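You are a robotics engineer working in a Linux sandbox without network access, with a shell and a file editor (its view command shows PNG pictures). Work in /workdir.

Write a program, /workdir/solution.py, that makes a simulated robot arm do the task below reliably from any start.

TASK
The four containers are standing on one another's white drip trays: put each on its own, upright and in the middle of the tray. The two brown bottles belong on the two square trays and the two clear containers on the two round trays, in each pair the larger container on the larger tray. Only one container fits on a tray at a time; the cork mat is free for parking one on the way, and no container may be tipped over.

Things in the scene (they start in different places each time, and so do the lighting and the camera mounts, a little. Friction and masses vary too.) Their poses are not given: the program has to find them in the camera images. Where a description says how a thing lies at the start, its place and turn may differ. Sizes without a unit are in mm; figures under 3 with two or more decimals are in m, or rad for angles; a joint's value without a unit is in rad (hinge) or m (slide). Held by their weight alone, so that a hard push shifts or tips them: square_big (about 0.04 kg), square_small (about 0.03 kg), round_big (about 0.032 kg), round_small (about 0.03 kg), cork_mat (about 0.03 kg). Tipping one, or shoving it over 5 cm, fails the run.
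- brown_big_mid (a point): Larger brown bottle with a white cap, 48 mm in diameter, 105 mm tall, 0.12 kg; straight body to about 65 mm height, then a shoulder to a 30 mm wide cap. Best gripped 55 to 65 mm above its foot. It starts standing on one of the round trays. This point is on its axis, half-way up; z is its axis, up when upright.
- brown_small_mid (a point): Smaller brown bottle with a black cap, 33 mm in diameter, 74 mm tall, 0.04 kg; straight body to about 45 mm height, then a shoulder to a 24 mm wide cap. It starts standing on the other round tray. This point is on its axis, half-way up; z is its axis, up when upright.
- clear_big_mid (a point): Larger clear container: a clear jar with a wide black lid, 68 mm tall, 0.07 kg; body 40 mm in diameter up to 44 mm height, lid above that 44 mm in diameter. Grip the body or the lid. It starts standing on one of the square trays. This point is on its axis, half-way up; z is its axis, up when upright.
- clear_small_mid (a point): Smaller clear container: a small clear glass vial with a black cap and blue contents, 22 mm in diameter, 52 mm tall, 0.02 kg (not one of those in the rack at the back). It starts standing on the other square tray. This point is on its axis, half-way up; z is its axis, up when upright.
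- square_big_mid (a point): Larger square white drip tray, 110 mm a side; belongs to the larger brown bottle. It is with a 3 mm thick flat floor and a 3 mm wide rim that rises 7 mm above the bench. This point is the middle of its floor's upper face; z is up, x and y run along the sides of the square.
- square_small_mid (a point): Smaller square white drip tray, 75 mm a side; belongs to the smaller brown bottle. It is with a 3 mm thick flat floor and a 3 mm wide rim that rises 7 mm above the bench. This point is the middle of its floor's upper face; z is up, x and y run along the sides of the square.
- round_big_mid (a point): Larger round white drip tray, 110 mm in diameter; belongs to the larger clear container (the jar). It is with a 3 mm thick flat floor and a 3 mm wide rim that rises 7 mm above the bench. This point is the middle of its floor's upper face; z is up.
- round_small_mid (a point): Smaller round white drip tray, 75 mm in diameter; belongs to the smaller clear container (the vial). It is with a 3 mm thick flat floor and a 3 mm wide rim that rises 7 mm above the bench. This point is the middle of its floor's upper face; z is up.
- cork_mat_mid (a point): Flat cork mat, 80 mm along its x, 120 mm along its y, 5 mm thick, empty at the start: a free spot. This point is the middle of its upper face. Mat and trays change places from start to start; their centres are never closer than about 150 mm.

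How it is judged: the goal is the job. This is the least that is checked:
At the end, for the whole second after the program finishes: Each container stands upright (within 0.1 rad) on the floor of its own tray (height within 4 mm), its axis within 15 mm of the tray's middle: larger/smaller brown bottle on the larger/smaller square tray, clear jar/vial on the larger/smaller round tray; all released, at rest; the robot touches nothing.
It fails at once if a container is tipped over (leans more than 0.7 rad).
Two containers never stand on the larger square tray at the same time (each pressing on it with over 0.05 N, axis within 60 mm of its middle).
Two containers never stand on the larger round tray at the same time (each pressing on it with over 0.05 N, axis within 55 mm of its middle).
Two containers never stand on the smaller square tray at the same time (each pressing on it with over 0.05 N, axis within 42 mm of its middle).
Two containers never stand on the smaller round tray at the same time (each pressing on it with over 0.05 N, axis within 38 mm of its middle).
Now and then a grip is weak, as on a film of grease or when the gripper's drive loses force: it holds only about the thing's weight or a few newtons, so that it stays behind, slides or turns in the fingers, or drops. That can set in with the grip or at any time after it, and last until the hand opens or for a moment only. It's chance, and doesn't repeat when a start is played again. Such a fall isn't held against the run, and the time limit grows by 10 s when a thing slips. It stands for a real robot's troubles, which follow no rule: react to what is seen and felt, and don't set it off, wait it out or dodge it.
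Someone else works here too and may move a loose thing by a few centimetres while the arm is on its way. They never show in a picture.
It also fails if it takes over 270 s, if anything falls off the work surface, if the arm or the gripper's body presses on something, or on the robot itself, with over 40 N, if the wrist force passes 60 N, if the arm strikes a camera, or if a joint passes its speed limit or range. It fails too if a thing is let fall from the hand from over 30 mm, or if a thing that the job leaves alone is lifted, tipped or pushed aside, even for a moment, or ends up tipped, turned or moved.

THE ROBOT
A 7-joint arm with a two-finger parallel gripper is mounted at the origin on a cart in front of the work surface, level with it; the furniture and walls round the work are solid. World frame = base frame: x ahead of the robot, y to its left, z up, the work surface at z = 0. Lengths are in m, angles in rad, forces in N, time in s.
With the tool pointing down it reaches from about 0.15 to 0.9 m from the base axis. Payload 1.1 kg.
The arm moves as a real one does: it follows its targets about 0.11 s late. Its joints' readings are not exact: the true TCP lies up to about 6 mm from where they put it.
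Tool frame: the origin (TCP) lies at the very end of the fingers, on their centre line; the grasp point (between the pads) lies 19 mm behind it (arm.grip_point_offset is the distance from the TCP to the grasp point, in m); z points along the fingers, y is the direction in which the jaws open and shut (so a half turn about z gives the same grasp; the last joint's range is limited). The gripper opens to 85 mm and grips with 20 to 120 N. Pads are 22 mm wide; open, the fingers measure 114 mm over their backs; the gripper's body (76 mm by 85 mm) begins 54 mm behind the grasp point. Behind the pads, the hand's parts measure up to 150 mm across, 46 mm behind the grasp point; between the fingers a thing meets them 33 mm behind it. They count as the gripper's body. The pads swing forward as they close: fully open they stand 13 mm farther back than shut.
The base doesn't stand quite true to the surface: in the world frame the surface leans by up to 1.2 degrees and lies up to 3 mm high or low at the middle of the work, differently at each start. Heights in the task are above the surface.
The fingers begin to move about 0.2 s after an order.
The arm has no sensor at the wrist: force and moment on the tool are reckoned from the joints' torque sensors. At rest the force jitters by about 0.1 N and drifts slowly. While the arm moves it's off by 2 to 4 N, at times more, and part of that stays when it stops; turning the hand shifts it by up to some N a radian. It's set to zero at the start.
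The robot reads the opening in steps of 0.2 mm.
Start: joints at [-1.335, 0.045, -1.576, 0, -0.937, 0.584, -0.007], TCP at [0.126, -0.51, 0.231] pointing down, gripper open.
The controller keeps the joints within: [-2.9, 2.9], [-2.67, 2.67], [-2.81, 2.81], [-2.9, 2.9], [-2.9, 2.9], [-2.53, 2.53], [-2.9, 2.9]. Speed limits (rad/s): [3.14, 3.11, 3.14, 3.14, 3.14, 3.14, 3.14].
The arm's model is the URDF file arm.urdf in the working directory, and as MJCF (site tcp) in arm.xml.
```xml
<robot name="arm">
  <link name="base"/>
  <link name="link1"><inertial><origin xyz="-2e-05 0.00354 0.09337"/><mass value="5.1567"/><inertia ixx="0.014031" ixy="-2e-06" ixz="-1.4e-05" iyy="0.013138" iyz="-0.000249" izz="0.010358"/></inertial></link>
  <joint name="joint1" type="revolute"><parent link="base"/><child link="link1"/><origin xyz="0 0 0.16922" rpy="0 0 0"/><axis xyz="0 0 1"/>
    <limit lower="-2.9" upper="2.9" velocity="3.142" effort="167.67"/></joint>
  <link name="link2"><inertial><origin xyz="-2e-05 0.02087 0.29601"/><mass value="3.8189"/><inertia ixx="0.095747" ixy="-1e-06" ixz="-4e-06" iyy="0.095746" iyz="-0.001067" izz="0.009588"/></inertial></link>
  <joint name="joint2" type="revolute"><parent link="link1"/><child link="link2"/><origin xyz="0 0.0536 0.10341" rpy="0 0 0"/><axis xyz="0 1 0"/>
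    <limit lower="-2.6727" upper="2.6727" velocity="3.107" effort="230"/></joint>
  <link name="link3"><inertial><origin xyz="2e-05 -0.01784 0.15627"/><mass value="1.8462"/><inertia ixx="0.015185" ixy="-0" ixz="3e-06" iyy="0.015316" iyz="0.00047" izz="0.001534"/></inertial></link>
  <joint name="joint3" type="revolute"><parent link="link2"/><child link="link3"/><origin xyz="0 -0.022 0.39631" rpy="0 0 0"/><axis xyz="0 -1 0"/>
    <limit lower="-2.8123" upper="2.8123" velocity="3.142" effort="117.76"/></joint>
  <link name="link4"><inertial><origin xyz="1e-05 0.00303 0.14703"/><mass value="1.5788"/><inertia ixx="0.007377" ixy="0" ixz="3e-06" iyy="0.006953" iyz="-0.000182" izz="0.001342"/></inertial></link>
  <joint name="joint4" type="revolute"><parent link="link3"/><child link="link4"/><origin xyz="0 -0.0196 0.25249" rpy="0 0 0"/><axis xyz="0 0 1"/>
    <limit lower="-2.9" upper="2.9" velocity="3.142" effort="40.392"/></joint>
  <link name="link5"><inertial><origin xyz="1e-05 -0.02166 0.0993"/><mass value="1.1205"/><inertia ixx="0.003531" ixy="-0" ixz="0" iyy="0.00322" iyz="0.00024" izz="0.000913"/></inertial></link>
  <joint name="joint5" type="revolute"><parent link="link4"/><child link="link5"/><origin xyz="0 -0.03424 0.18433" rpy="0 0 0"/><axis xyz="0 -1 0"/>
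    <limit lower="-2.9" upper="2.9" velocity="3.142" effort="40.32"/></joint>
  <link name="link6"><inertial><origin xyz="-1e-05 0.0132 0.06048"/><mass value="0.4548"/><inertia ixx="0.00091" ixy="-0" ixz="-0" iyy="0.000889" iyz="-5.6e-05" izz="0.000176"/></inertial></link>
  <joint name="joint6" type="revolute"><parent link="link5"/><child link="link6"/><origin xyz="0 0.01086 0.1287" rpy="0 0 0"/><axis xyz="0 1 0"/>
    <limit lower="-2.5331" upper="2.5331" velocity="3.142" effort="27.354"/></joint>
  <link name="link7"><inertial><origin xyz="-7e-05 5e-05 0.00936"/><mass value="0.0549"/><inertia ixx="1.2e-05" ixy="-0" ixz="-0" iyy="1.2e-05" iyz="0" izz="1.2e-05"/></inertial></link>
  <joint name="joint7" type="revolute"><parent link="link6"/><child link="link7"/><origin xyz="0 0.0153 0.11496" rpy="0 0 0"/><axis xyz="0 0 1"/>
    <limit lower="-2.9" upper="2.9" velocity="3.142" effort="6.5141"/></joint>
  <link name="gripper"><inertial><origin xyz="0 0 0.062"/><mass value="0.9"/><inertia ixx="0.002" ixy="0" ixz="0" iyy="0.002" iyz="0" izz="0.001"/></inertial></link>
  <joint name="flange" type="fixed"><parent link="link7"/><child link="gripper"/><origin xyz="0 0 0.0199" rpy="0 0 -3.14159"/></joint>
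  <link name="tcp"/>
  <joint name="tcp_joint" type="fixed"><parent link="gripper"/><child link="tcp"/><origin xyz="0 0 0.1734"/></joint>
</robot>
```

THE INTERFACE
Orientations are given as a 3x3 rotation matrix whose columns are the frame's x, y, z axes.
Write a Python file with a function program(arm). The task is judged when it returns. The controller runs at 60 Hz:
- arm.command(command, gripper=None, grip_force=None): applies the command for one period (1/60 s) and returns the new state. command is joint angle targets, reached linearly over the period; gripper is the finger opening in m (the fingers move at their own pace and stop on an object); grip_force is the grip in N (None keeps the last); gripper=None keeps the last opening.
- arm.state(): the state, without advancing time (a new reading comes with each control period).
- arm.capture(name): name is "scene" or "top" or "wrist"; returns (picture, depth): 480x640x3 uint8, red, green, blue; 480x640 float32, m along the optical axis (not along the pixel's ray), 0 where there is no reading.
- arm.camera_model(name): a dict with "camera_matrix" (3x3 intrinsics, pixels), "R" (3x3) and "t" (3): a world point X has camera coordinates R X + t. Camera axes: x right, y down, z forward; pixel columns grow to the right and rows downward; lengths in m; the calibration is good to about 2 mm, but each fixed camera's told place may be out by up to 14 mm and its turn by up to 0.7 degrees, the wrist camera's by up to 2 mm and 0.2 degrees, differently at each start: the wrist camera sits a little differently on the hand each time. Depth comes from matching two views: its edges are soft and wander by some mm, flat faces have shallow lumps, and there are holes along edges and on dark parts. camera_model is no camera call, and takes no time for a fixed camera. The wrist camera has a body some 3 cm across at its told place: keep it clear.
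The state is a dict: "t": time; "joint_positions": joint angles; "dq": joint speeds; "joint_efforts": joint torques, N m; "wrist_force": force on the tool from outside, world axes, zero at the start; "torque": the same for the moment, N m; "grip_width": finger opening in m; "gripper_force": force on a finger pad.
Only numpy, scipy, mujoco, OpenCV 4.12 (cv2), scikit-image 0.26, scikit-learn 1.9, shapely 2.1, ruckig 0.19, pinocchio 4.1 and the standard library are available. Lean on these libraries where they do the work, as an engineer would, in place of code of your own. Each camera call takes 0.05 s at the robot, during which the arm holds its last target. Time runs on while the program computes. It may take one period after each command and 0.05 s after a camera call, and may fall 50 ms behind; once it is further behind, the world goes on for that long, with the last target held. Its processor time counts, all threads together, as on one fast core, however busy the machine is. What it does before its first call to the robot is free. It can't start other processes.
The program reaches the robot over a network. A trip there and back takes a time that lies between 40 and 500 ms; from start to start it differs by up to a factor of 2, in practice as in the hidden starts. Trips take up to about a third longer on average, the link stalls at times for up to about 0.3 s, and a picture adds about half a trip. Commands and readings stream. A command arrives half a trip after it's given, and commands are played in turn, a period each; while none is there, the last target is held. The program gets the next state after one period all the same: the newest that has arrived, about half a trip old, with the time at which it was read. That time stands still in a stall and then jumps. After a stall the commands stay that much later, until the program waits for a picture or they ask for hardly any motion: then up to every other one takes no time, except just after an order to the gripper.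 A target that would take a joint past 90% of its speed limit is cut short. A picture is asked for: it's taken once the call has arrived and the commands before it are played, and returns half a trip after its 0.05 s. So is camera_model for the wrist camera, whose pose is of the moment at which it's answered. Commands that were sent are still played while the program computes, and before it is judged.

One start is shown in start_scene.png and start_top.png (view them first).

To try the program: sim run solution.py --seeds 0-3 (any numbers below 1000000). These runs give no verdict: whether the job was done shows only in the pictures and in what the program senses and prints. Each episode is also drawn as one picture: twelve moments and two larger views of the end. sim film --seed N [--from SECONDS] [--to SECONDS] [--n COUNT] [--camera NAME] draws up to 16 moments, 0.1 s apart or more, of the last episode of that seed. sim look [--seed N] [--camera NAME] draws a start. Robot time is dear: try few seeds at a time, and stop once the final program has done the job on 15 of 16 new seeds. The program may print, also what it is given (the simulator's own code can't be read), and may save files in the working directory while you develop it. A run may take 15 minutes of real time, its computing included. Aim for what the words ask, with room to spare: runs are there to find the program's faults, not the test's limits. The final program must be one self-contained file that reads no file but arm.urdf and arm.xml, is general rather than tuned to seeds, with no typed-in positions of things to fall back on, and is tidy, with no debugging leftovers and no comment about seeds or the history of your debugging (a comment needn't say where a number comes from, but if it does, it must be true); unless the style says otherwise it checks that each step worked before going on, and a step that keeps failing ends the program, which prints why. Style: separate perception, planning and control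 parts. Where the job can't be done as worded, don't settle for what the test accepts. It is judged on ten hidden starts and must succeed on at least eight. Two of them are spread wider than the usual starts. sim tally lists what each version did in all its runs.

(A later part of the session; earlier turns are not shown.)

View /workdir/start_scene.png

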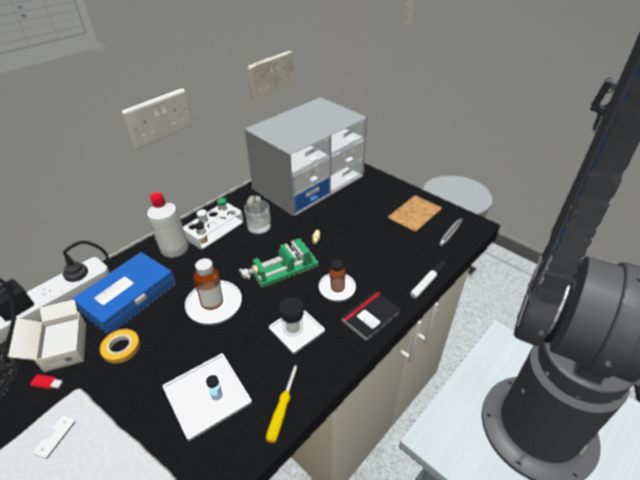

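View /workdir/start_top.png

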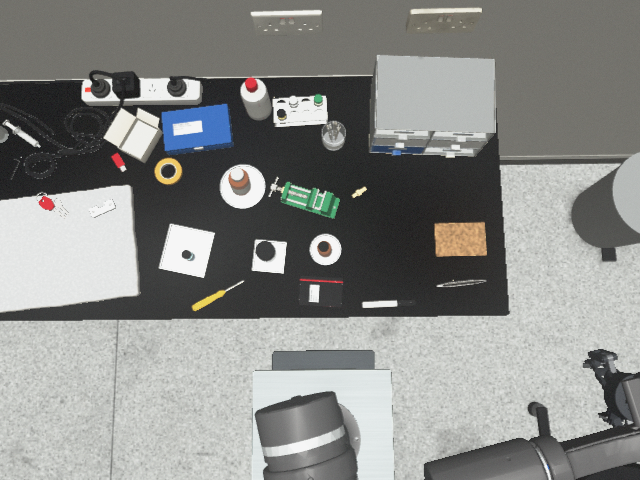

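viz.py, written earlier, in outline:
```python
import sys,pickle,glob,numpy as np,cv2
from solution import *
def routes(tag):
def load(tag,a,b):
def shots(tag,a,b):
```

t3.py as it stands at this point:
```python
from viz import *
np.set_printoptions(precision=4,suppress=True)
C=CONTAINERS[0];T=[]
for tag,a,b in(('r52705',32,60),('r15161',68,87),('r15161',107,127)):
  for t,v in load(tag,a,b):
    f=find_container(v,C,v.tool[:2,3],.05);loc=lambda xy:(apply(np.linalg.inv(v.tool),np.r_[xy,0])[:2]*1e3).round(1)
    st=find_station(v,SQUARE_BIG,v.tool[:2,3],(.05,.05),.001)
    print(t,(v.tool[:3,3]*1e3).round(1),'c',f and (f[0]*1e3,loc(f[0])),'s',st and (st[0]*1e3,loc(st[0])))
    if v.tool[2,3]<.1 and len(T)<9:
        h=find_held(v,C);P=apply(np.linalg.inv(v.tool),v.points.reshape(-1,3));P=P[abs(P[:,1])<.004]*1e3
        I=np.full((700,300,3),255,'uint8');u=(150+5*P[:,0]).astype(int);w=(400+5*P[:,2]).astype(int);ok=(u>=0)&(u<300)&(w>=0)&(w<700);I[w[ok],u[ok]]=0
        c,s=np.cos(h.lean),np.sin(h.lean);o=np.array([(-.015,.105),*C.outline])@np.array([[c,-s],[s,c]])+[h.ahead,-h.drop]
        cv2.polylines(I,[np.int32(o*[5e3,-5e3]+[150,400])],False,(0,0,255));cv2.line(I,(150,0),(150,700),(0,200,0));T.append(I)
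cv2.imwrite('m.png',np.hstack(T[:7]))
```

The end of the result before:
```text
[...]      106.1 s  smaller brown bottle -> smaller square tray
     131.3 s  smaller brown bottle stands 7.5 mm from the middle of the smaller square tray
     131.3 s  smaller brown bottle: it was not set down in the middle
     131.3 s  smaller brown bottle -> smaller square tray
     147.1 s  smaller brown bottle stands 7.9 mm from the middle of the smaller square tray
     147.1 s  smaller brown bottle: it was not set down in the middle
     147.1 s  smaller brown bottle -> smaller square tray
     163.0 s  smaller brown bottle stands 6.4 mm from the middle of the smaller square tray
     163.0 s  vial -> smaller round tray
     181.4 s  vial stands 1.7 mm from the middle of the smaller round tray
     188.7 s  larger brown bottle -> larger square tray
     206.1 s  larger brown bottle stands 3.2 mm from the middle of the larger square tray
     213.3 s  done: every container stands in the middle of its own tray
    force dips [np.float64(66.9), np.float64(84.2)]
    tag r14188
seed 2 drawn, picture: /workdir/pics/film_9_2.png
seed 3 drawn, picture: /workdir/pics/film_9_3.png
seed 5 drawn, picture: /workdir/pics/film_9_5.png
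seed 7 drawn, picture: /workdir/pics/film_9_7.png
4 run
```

```bash
cd /workdir; cat > t3.py <<'E'
from viz import *
np.set_printoptions(precision=1,suppress=True)
for tag,a,b,C,S in(('r14188',40,78,CONTAINERS[0],SQUARE_BIG),('r14188',110,164,CONTAINERS[1],SQUARE_SMALL)):
  log,_=pickle.load(open(f'd/{tag}/log.pkl','rb'))
  for t,v in load(tag,a,b):
    f=find_container(v,C,v.tool[:2,3],.05) if v.tool[2,3]>.09 else None
    st=find_station(v,S,v.tool[:2,3],(.05,.05),.001)
    h=find_held(v,C) if v.tool[2,3]<.09 else None
    print('%.1f'%t,(v.tool[:3,3]*1e3),'xdir',v.tool[:2,0]*10,'c',f and (f[0]*1e3),'s',st and (st[0]*1e3),h and np.array([h.ahead*1e3,h.drop*1e3,h.lean*100]))
E
python t3.py;python viz.py "trace('r14188',127,130,4),routes('r57640'),shots('r14188',139,148)"
```

View /workdir/m.png

```text
41.9 [420.2 125.7 125. ] xdir [-2.6 -9.7] c [420.2 126.2] s None None
46.5 [419.9 126.7  61.8] xdir [-2.6 -9.7] c None s None [ 4.8 43.1 -6.5]
50.4 [511.1 236.4  64.5] xdir [ 6.6 -7.5] c None s None [ 4.8 43.1 -6.5]
52.9 [601.9 241.9  62.6] xdir [ 9.3 -3.6] c None s [602.9 243.9] [ 4.7 43.3 -6.3]
58.8 [602.6 244.5 210. ] xdir [ 9.3 -3.6] c [612.4 244.9] s [602.6 243.5] None
60.5 [612.5 244.9 209.9] xdir [ 9.9 -1.2] c [611.3 244.6] s [600.5 242.9] None
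63.3 [611.8 244.5 125.7] xdir [10.   0.1] c [612.  245.8] s [600.8 243.5] None
67.8 [611.8 246.1  61.7] xdir [10.   0.1] c None s [603.8 243.1] [-2.9 43.  -3. ]
70.6 [601.2 242.9 118.3] xdir [10.   0.1] c None s [602.2 243.9] None
77.2 [602.1 243.9 210.2] xdir [10.   0.1] c [597.1 243. ] s [601.1 241.9] None
110.9 [ 444.7 -205.8   94. ] xdir [ 6.9 -7.2] c [ 444.  -205.1] s None None
115.2 [ 444.2 -204.7   41.8] xdir [ 6.9 -7.2] c None s None [-3.8 23.2  4.8]
120.0 [484.1  61.4  42.9] xdir [ 9.7 -2.5] c None s None [-4.  23.2  5.3]
123.3 [436.4 245.5  44.3] xdir [9.9 1.4] c None s None [-4.1 23.2  5.4]
125.4 [433.9 306.8  44.2] xdir [9.7 2.4] c None s [435.9 308.8] [-4.  23.2  5.4]
131.3 [436.3 308.8 210. ] xdir [9.7 2.4] c [439.9 309.8] s [433.3 307.8] None
132.5 [439.6 310.  210. ] xdir [9.7 2.4] c [441.3 309.4] s [434.6 307. ] None
135.0 [441.5 309.3  94. ] xdir [9.7 2.3] c [439.9 310.7] s [433.5 308.3] None
139.4 [439.7 311.   41.8] xdir [9.7 2.4] c None s [435.7 309. ] [-3.7 23.3  5.5]
141.1 [435.  306.2  44.4] xdir [9.7 2.4] c None s [436.  309.2] [-3.9 23.2  6. ]
147.1 [436.4 308.8 210. ] xdir [9.7 2.4] c [440.3 309.8] s [433.4 306.8] None
148.3 [440.1 309.8 210. ] xdir [9.7 2.4] c [441.9 309.4] s [435.1 306.8] None
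150.9 [442.1 309.4  94. ] xdir [9.7 2.3] c [440.4 310.9] s [433.1 308.4] None
155.2 [440.2 311.2  41.8] xdir [9.7 2.4] c None s [436.2 308.2] [-3.9 23.   5.8]
157.0 [435.1 307.2  47.2] xdir [9.7 2.4] c None s [435.1 308.2] [-3.9 23.1  5.5]
163.0 [435.3 307.8 210. ] xdir [9.7 2.4] c [439.1 309. ] s [433.3 307.8] None
127.03 cmd [438.7 309.7  27.1] act [438.8 309.7  31.5] F [-2.7 -0.6  0.4] w 31.4 f 29.7
127.09 cmd [438.7 309.7  26.4] act [438.6 309.5  29.9] F [-1.8  0.6 -0.8] w 31.4 f 29.7
127.17 cmd [438.7 309.7  25.9] act [438.7 309.6  29.3] F [-2.4  0.5  0.1] w 31.4 f 29.7
127.22 cmd [438.7 309.7  25.7] act [438.8 309.6  29.3] F [-2.3  0.9  0. ] w 31.4 f 29.7
127.30 cmd [438.7 309.7  25.7] act [438.9 309.8  29.3] F [-2.6  0.3 -0.3] w 31.4 f 29.7
127.37 cmd [438.7 309.7  25.7] act [439.2 309.9  29. ] F [-2.4  0.9  0.8] w 31.4 f 29.7
127.42 cmd [438.7 309.7  25.7] act [439.2 309.9  28.4] F [-2.1  0.2  0. ] w 31.4 f 29.7
127.43 cmd [438.7 309.7  25.7] act [439.1 309.9  28.3] F [-2.7  0.7 -0.6] w 31.4 f 29.7
127.56 cmd [438.7 309.7  25.7] act [438.9 309.7  26.6] F [-2.3  0.3  0.3] w 31.4 f 29.7
127.62 cmd [438.7 309.7  25.7] act [438.8 309.6  26. ] F [-1.8 -0.4  2. ] w 31.4 f 29.9
127.69 cmd [438.7 309.7  25.7] act [438.9 309.7  25.9] F [-2.1 -0.4  2.5] w 31.4 f 30.0
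127.74 cmd [438.7 309.7  25.7] act [438.9 309.7  25.9] F [-2.5 -0.3  2.5] w 31.4 f 30.0
127.83 cmd [438.7 309.7  25.7] act [438.9 309.9  25.9] F [-2.3 -0.4  1.9] w 31.4 f 30.0
127.88 cmd [438.7 309.7  25.7] act [438.9 309.9  25.9] F [-2.3 -0.3  1.9] w 31.4 f 30.0
127.97 cmd [438.7 309.7  25.7] act [438.9 309.9  25.9] F [-2.1 -0.3  1.9] w 31.4 f 30.0
128.03 cmd [438.7 309.7  25.7] act [438.9 309.9  25.9] F [-1.8 -0.1 -0.3] w 32.8 f 0.0
128.09 cmd [438.7 309.7  25.7] act [438.8 309.8  25.8] F [-1.6 -0.5 -0.1] w 41.0 f 0.0
128.17 cmd [438.7 309.7  25.7] act [438.7 309.7  25.6] F [-1.  -0.2 -0. ] w 52.1 f 0.0
128.22 cmd [438.7 309.7  25.7] act [438.6 309.7  25.6] F [-0.7  0.2 -0.3] w 60.6 f 0.0
128.27 cmd [438.7 309.7  25.7] act [438.6 309.7  25.5] F [-0.6  0.2 -0.4] w 66.7 f 0.0
128.36 cmd [438.7 309.7  25.8] act [438.6 309.7  25.6] F [-0.8  0.3 -0.2] w 71.1 f 0.0
128.42 cmd [438.7 309.7  26.8] act [438.6 309.7  25.5] F [-0.9  0.3 -0.2] w 71.1 f 0.0
128.47 cmd [438.7 309.7  29.7] act [438.6 309.7  25.6] F [-0.9  0.3 -0. ] w 71.1 f 0.0
128.57 cmd [438.7 309.7  34.8] act [438.6 309.7  25.5] F [-0.9  0.4 -0.1] w 71.1 f 0.0
128.62 cmd [438.7 309.7  42.2] act [438.6 309.7  25.5] F [-0.8  0.3 -0.1] w 71.1 f 0.0
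128.69 cmd [438.7 309.7  51.8] act [438.6 309.7  25.5] F [-1.   0.3 -0.2] w 71.1 f 0.0
128.77 cmd [438.7 309.7  63.6] act [438.6 309.7  25.5] F [-0.7  0.4 -0.1] w 71.1 f 0.0
128.81 cmd [438.7 309.7  77.6] act [438.6 309.7  25.5] F [-0.9  0.3 -0.1] w 71.1 f 0.0
128.90 cmd [438.7 309.7  93.5] act [438.6 309.7  25.5] F [-0.7  0.3 -0.1] w 71.1 f 0.0
128.95 cmd [438.7 309.7 110.1] act [437.8 309.1  25.4] F [-1.8  0.8 -0.1] w 71.1 f 0.0
129.03 cmd [438.7 309.7 126.8] act [435.  307.1  27.8] F [-2.4  0.1 -1. ] w 71.1 f 0.0
129.09 cmd [438.7 309.7 143.4] act [434.9 307.   33.7] F [-2.5 -0.5 -1.8] w 71.1 f 0.0
129.15 cmd [438.7 309.7 159.1] act [435.9 307.8  42.4] F [-1.6 -0.5 -1.1] w 71.1 f 0.0
129.22 cmd [438.7 309.7 173. ] act [437.  308.7  55. ] F [-2.3 -0.6 -1.2] w 71.1 f 0.0
129.28 cmd [438.7 309.7 184.7] act [437.  308.7  64.1] F [-1.8 -0.4 -2.5] w 71.1 f 0.0
129.36 cmd [438.7 309.7 194.1] act [436.9 308.7  81.9] F [-2.5 -0.1 -1.5] w 71.1 f 0.0
129.42 cmd [438.7 309.7 201.3] act [437.1 308.9  96.1] F [-0.9  0.1 -0.8] w 71.1 f 0.0
129.50 cmd [438.7 309.7 206.3] act [437.5 309.3 117.2] F [-0.9 -0.2 -1.3] w 71.1 f 0.0
129.57 cmd [438.7 309.7 209.1] act [437.7 309.6 134. ] F [-2.9 -0.3 -0.5] w 71.1 f 0.0
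129.61 cmd [438.7 309.7 209.9] act [437.8 309.7 144.3] F [-3.3 -0.1 -0.7] w 71.1 f 0.0
129.70 cmd [438.7 309.7 210. ] act [438.1 310.1 165.2] F [-2.1  0.1 -1.1] w 71.1 f 0.0
129.76 cmd [438.7 309.7 210. ] act [438.3 310.3 176.6] F [-1.3  0.2 -0.1] w 71.1 f 0.0
129.80 cmd [438.7 309.7 210. ] act [438.3 310.4 183.6] F [-2.   0.3  0.7] w 71.1 f 0.0
129.90 cmd [438.7 309.7 210. ] act [438.3 310.5 196.8] F [-1.8  1.  -1.9] w 71.1 f 0.0
129.97 cmd [438.7 309.7 210. ] act [438.3 310.5 202.9] F [-2.9  1.   0.2] w 71.1 f 0.0
```

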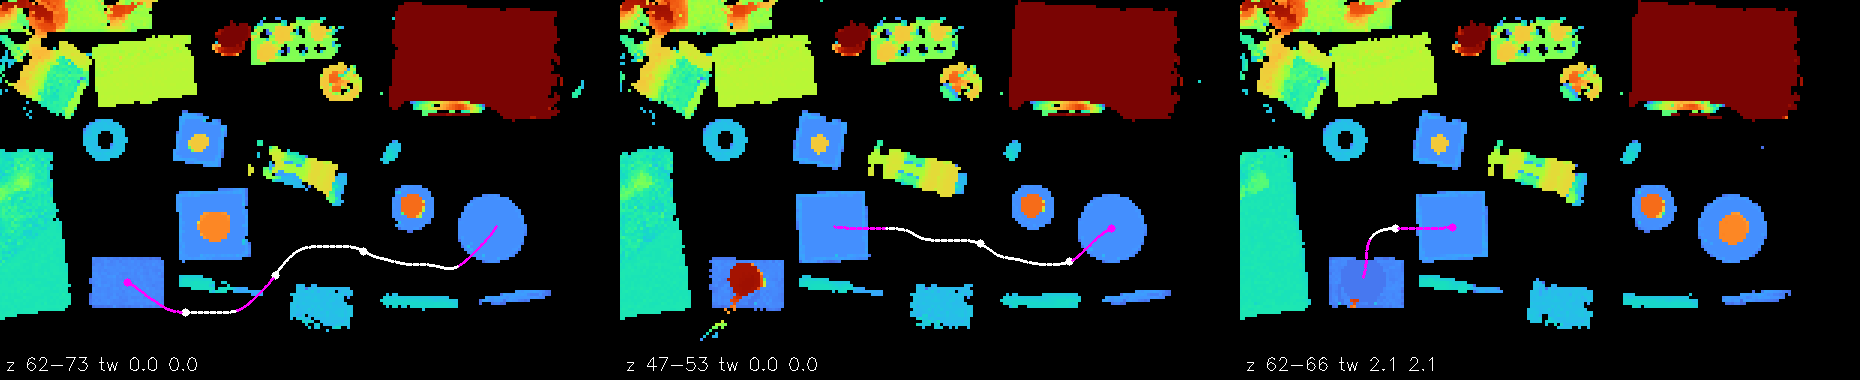

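```bash
cd /workdir; python viz.py "trace('r14188',53,57.5,6)"; sim film --seed 7 --from 54.2 --to 56.6 --n 16 --camera wrist
```

```text
53.01 cmd [602.  242.   62.7] act [601.9 241.9  62.6] F [-1.6  0.9 -2.8] w 46.7 f 30.9
53.14 cmd [601.9 242.2  62.7] act [601.9 241.9  62.6] F [-1.6  1.  -2.9] w 46.7 f 30.9
53.24 cmd [601.8 242.8  62.7] act [601.9 241.9  62.6] F [-1.7  1.1 -2.8] w 46.7 f 30.9
53.33 cmd [601.5 243.5  62.7] act [601.9 241.9  62.6] F [-1.8  1.1 -2.8] w 46.7 f 30.9
53.43 cmd [601.3 244.2  62.7] act [601.9 241.9  62.6] F [-1.9  1.1 -2.8] w 46.7 f 30.9
53.54 cmd [601.2 244.6  62.7] act [602.1 241.8  63. ] F [-1.1  1.3 -1.6] w 46.7 f 30.9
53.64 cmd [601.2 244.7  62.7] act [602.4 241.1  63.5] F [-2.5  1.1 -0.5] w 46.7 f 30.9
53.74 cmd [601.2 244.7  62.6] act [602.  242.   63.4] F [-2.1  0.3 -1.6] w 46.7 f 30.9
53.83 cmd [601.2 244.7  61.5] act [601.8 243.1  63.1] F [-1.5  1.1 -1.1] w 46.7 f 30.9
53.94 cmd [601.2 244.7  58.5] act [601.9 243.9  62.7] F [-1.   0.4 -0.7] w 46.7 f 30.9
54.02 cmd [601.2 244.7  54.6] act [601.9 244.2  62.4] F [-0.9  0.6 -1.4] w 46.7 f 30.9
54.13 cmd [601.2 244.7  51.3] act [601.5 244.4  62.4] F [-1.4  0.7 -1.2] w 46.7 f 30.9
54.24 cmd [601.2 244.7  49.9] act [601.3 244.5  62.4] F [-1.3  0.4 -1.5] w 46.7 f 30.9
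54.34 cmd [601.2 244.7  49.7] act [601.3 244.5  62.2] F [-1.4 -0.1 -1. ] w 46.7 f 30.9
54.42 cmd [601.2 244.7  49.6] act [602.6 245.   61.1] F [-0.6  0.7 -1.4] w 46.7 f 30.9
54.53 cmd [601.2 244.7  48.8] act [602.9 245.   56.4] F [-1.5  1.2  0. ] w 46.7 f 30.9
54.63 cmd [601.2 244.7  47.6] act [601.7 244.5  52. ] F [-0.7 -0.2 -1.7] w 46.7 f 30.9
54.74 cmd [601.2 244.7  46.5] act [601.2 244.3  49.9] F [-1.7  0.9 -2.3] w 46.7 f 30.9
54.83 cmd [601.2 244.7  46.2] act [601.4 244.3  49.7] F [-1.6  0.8 -2.9] w 46.7 f 30.9
54.93 cmd [601.2 244.7  46.2] act [601.6 244.4  49.6] F [-1.7  0.7 -2.7] w 46.7 f 30.9
55.03 cmd [601.2 244.7  46.2] act [601.7 244.4  49. ] F [-1.3  0.4 -2.4] w 46.7 f 30.9
55.12 cmd [601.2 244.7  46.2] act [601.5 244.3  47.9] F [-0.8  0.5 -2. ] w 46.7 f 30.9
55.23 cmd [601.2 244.7  46.2] act [601.5 244.3  47. ] F [-2.  -0.3  4.7] w 46.7 f 31.2
55.33 cmd [601.2 244.7  46.2] act [601.7 244.4  47. ] F [-1.5  0.1  4.3] w 46.7 f 31.2
55.41 cmd [601.2 244.7  46.2] act [601.8 244.4  47. ] F [-1.4  0.2  4. ] w 46.7 f 31.1
55.53 cmd [601.2 244.7  46.2] act [601.8 244.4  47. ] F [-1.6  0.6  6. ] w 46.7 f 31.3
55.64 cmd [601.2 244.7  46.2] act [601.8 244.4  46.8] F [-0.7  0.7  0.8] w 48.0 f 0.9
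55.73 cmd [601.2 244.7  46.2] act [601.4 244.4  46.1] F [-0.2  1.2  0.4] w 59.8 f 0.0
55.84 cmd [601.2 244.7  46.2] act [601.  244.5  45.6] F [-1.1  0.1  0.2] w 76.1 f 0.0
55.94 cmd [601.2 244.7  46.2] act [601.  244.6  45.6] F [-0.8 -0.2 -0.4] w 85.0 f 0.0
56.03 cmd [601.2 244.7  47.8] act [601.  244.6  45.6] F [-1.  -0.  -0.5] w 85.0 f 0.0
56.14 cmd [601.2 244.7  53.8] act [600.9 244.6  45.6] F [-0.9  0.3 -0.5] w 85.0 f 0.0
56.23 cmd [601.2 244.7  64.9] act [600.9 244.6  45.6] F [-1.1 -0.1 -0.5] w 85.0 f 0.0
56.34 cmd [601.2 244.7  80.9] act [600.9 244.6  45.6] F [-1.1 -0.1 -0.4] w 85.0 f 0.0
56.43 cmd [601.2 244.7 101.9] act [600.9 244.6  45.6] F [-1.   0.  -0.3] w 85.0 f 0.0
56.53 cmd [601.2 244.7 126.4] act [600.3 244.4  45.5] F [-0.5  0.8  0.1] w 85.0 f 0.0
56.63 cmd [601.2 244.7 151.1] act [597.2 243.5  47.7] F [-1.2  1.1 -2.3] w 85.0 f 0.0
56.73 cmd [601.2 244.7 172.7] act [597.7 244.1  59.5] F [-2.   0.2 -1.6] w 85.0 f 0.0
56.84 cmd [601.2 244.7 189.5] act [599.3 245.4  79.6] F [-1.2  0.8 -1.4] w 85.0 f 0.0
56.94 cmd [601.2 244.7 201.2] act [599.5 246.2 101.4] F [-0.8  0.5 -0. ] w 85.0 f 0.0
57.04 cmd [601.2 244.7 207.9] act [599.5 247.1 125.8] F [-0.7 -0.1  0.7] w 85.0 f 0.0
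57.13 cmd [601.2 244.7 209.9] act [599.7 247.8 148.6] F [-0.   1.4  0.2] w 85.0 f 0.0
57.23 cmd [601.2 244.7 210. ] act [600.2 248.3 170.8] F [ 0.3  1.  -0.2] w 85.0 f 0.0
57.33 cmd [601.2 244.7 210. ] act [600.4 248.4 186.8] F [-0.3  1.6 -0.4] w 85.0 f 0.0
57.42 cmd [601.2 244.7 210. ] act [600.4 248.3 199.2] F [-0.3 -0.2 -1. ] w 85.0 f 0.0
picture: /workdir/pics/part_0_7.png
```

View /workdir/pics/part_0_7.png

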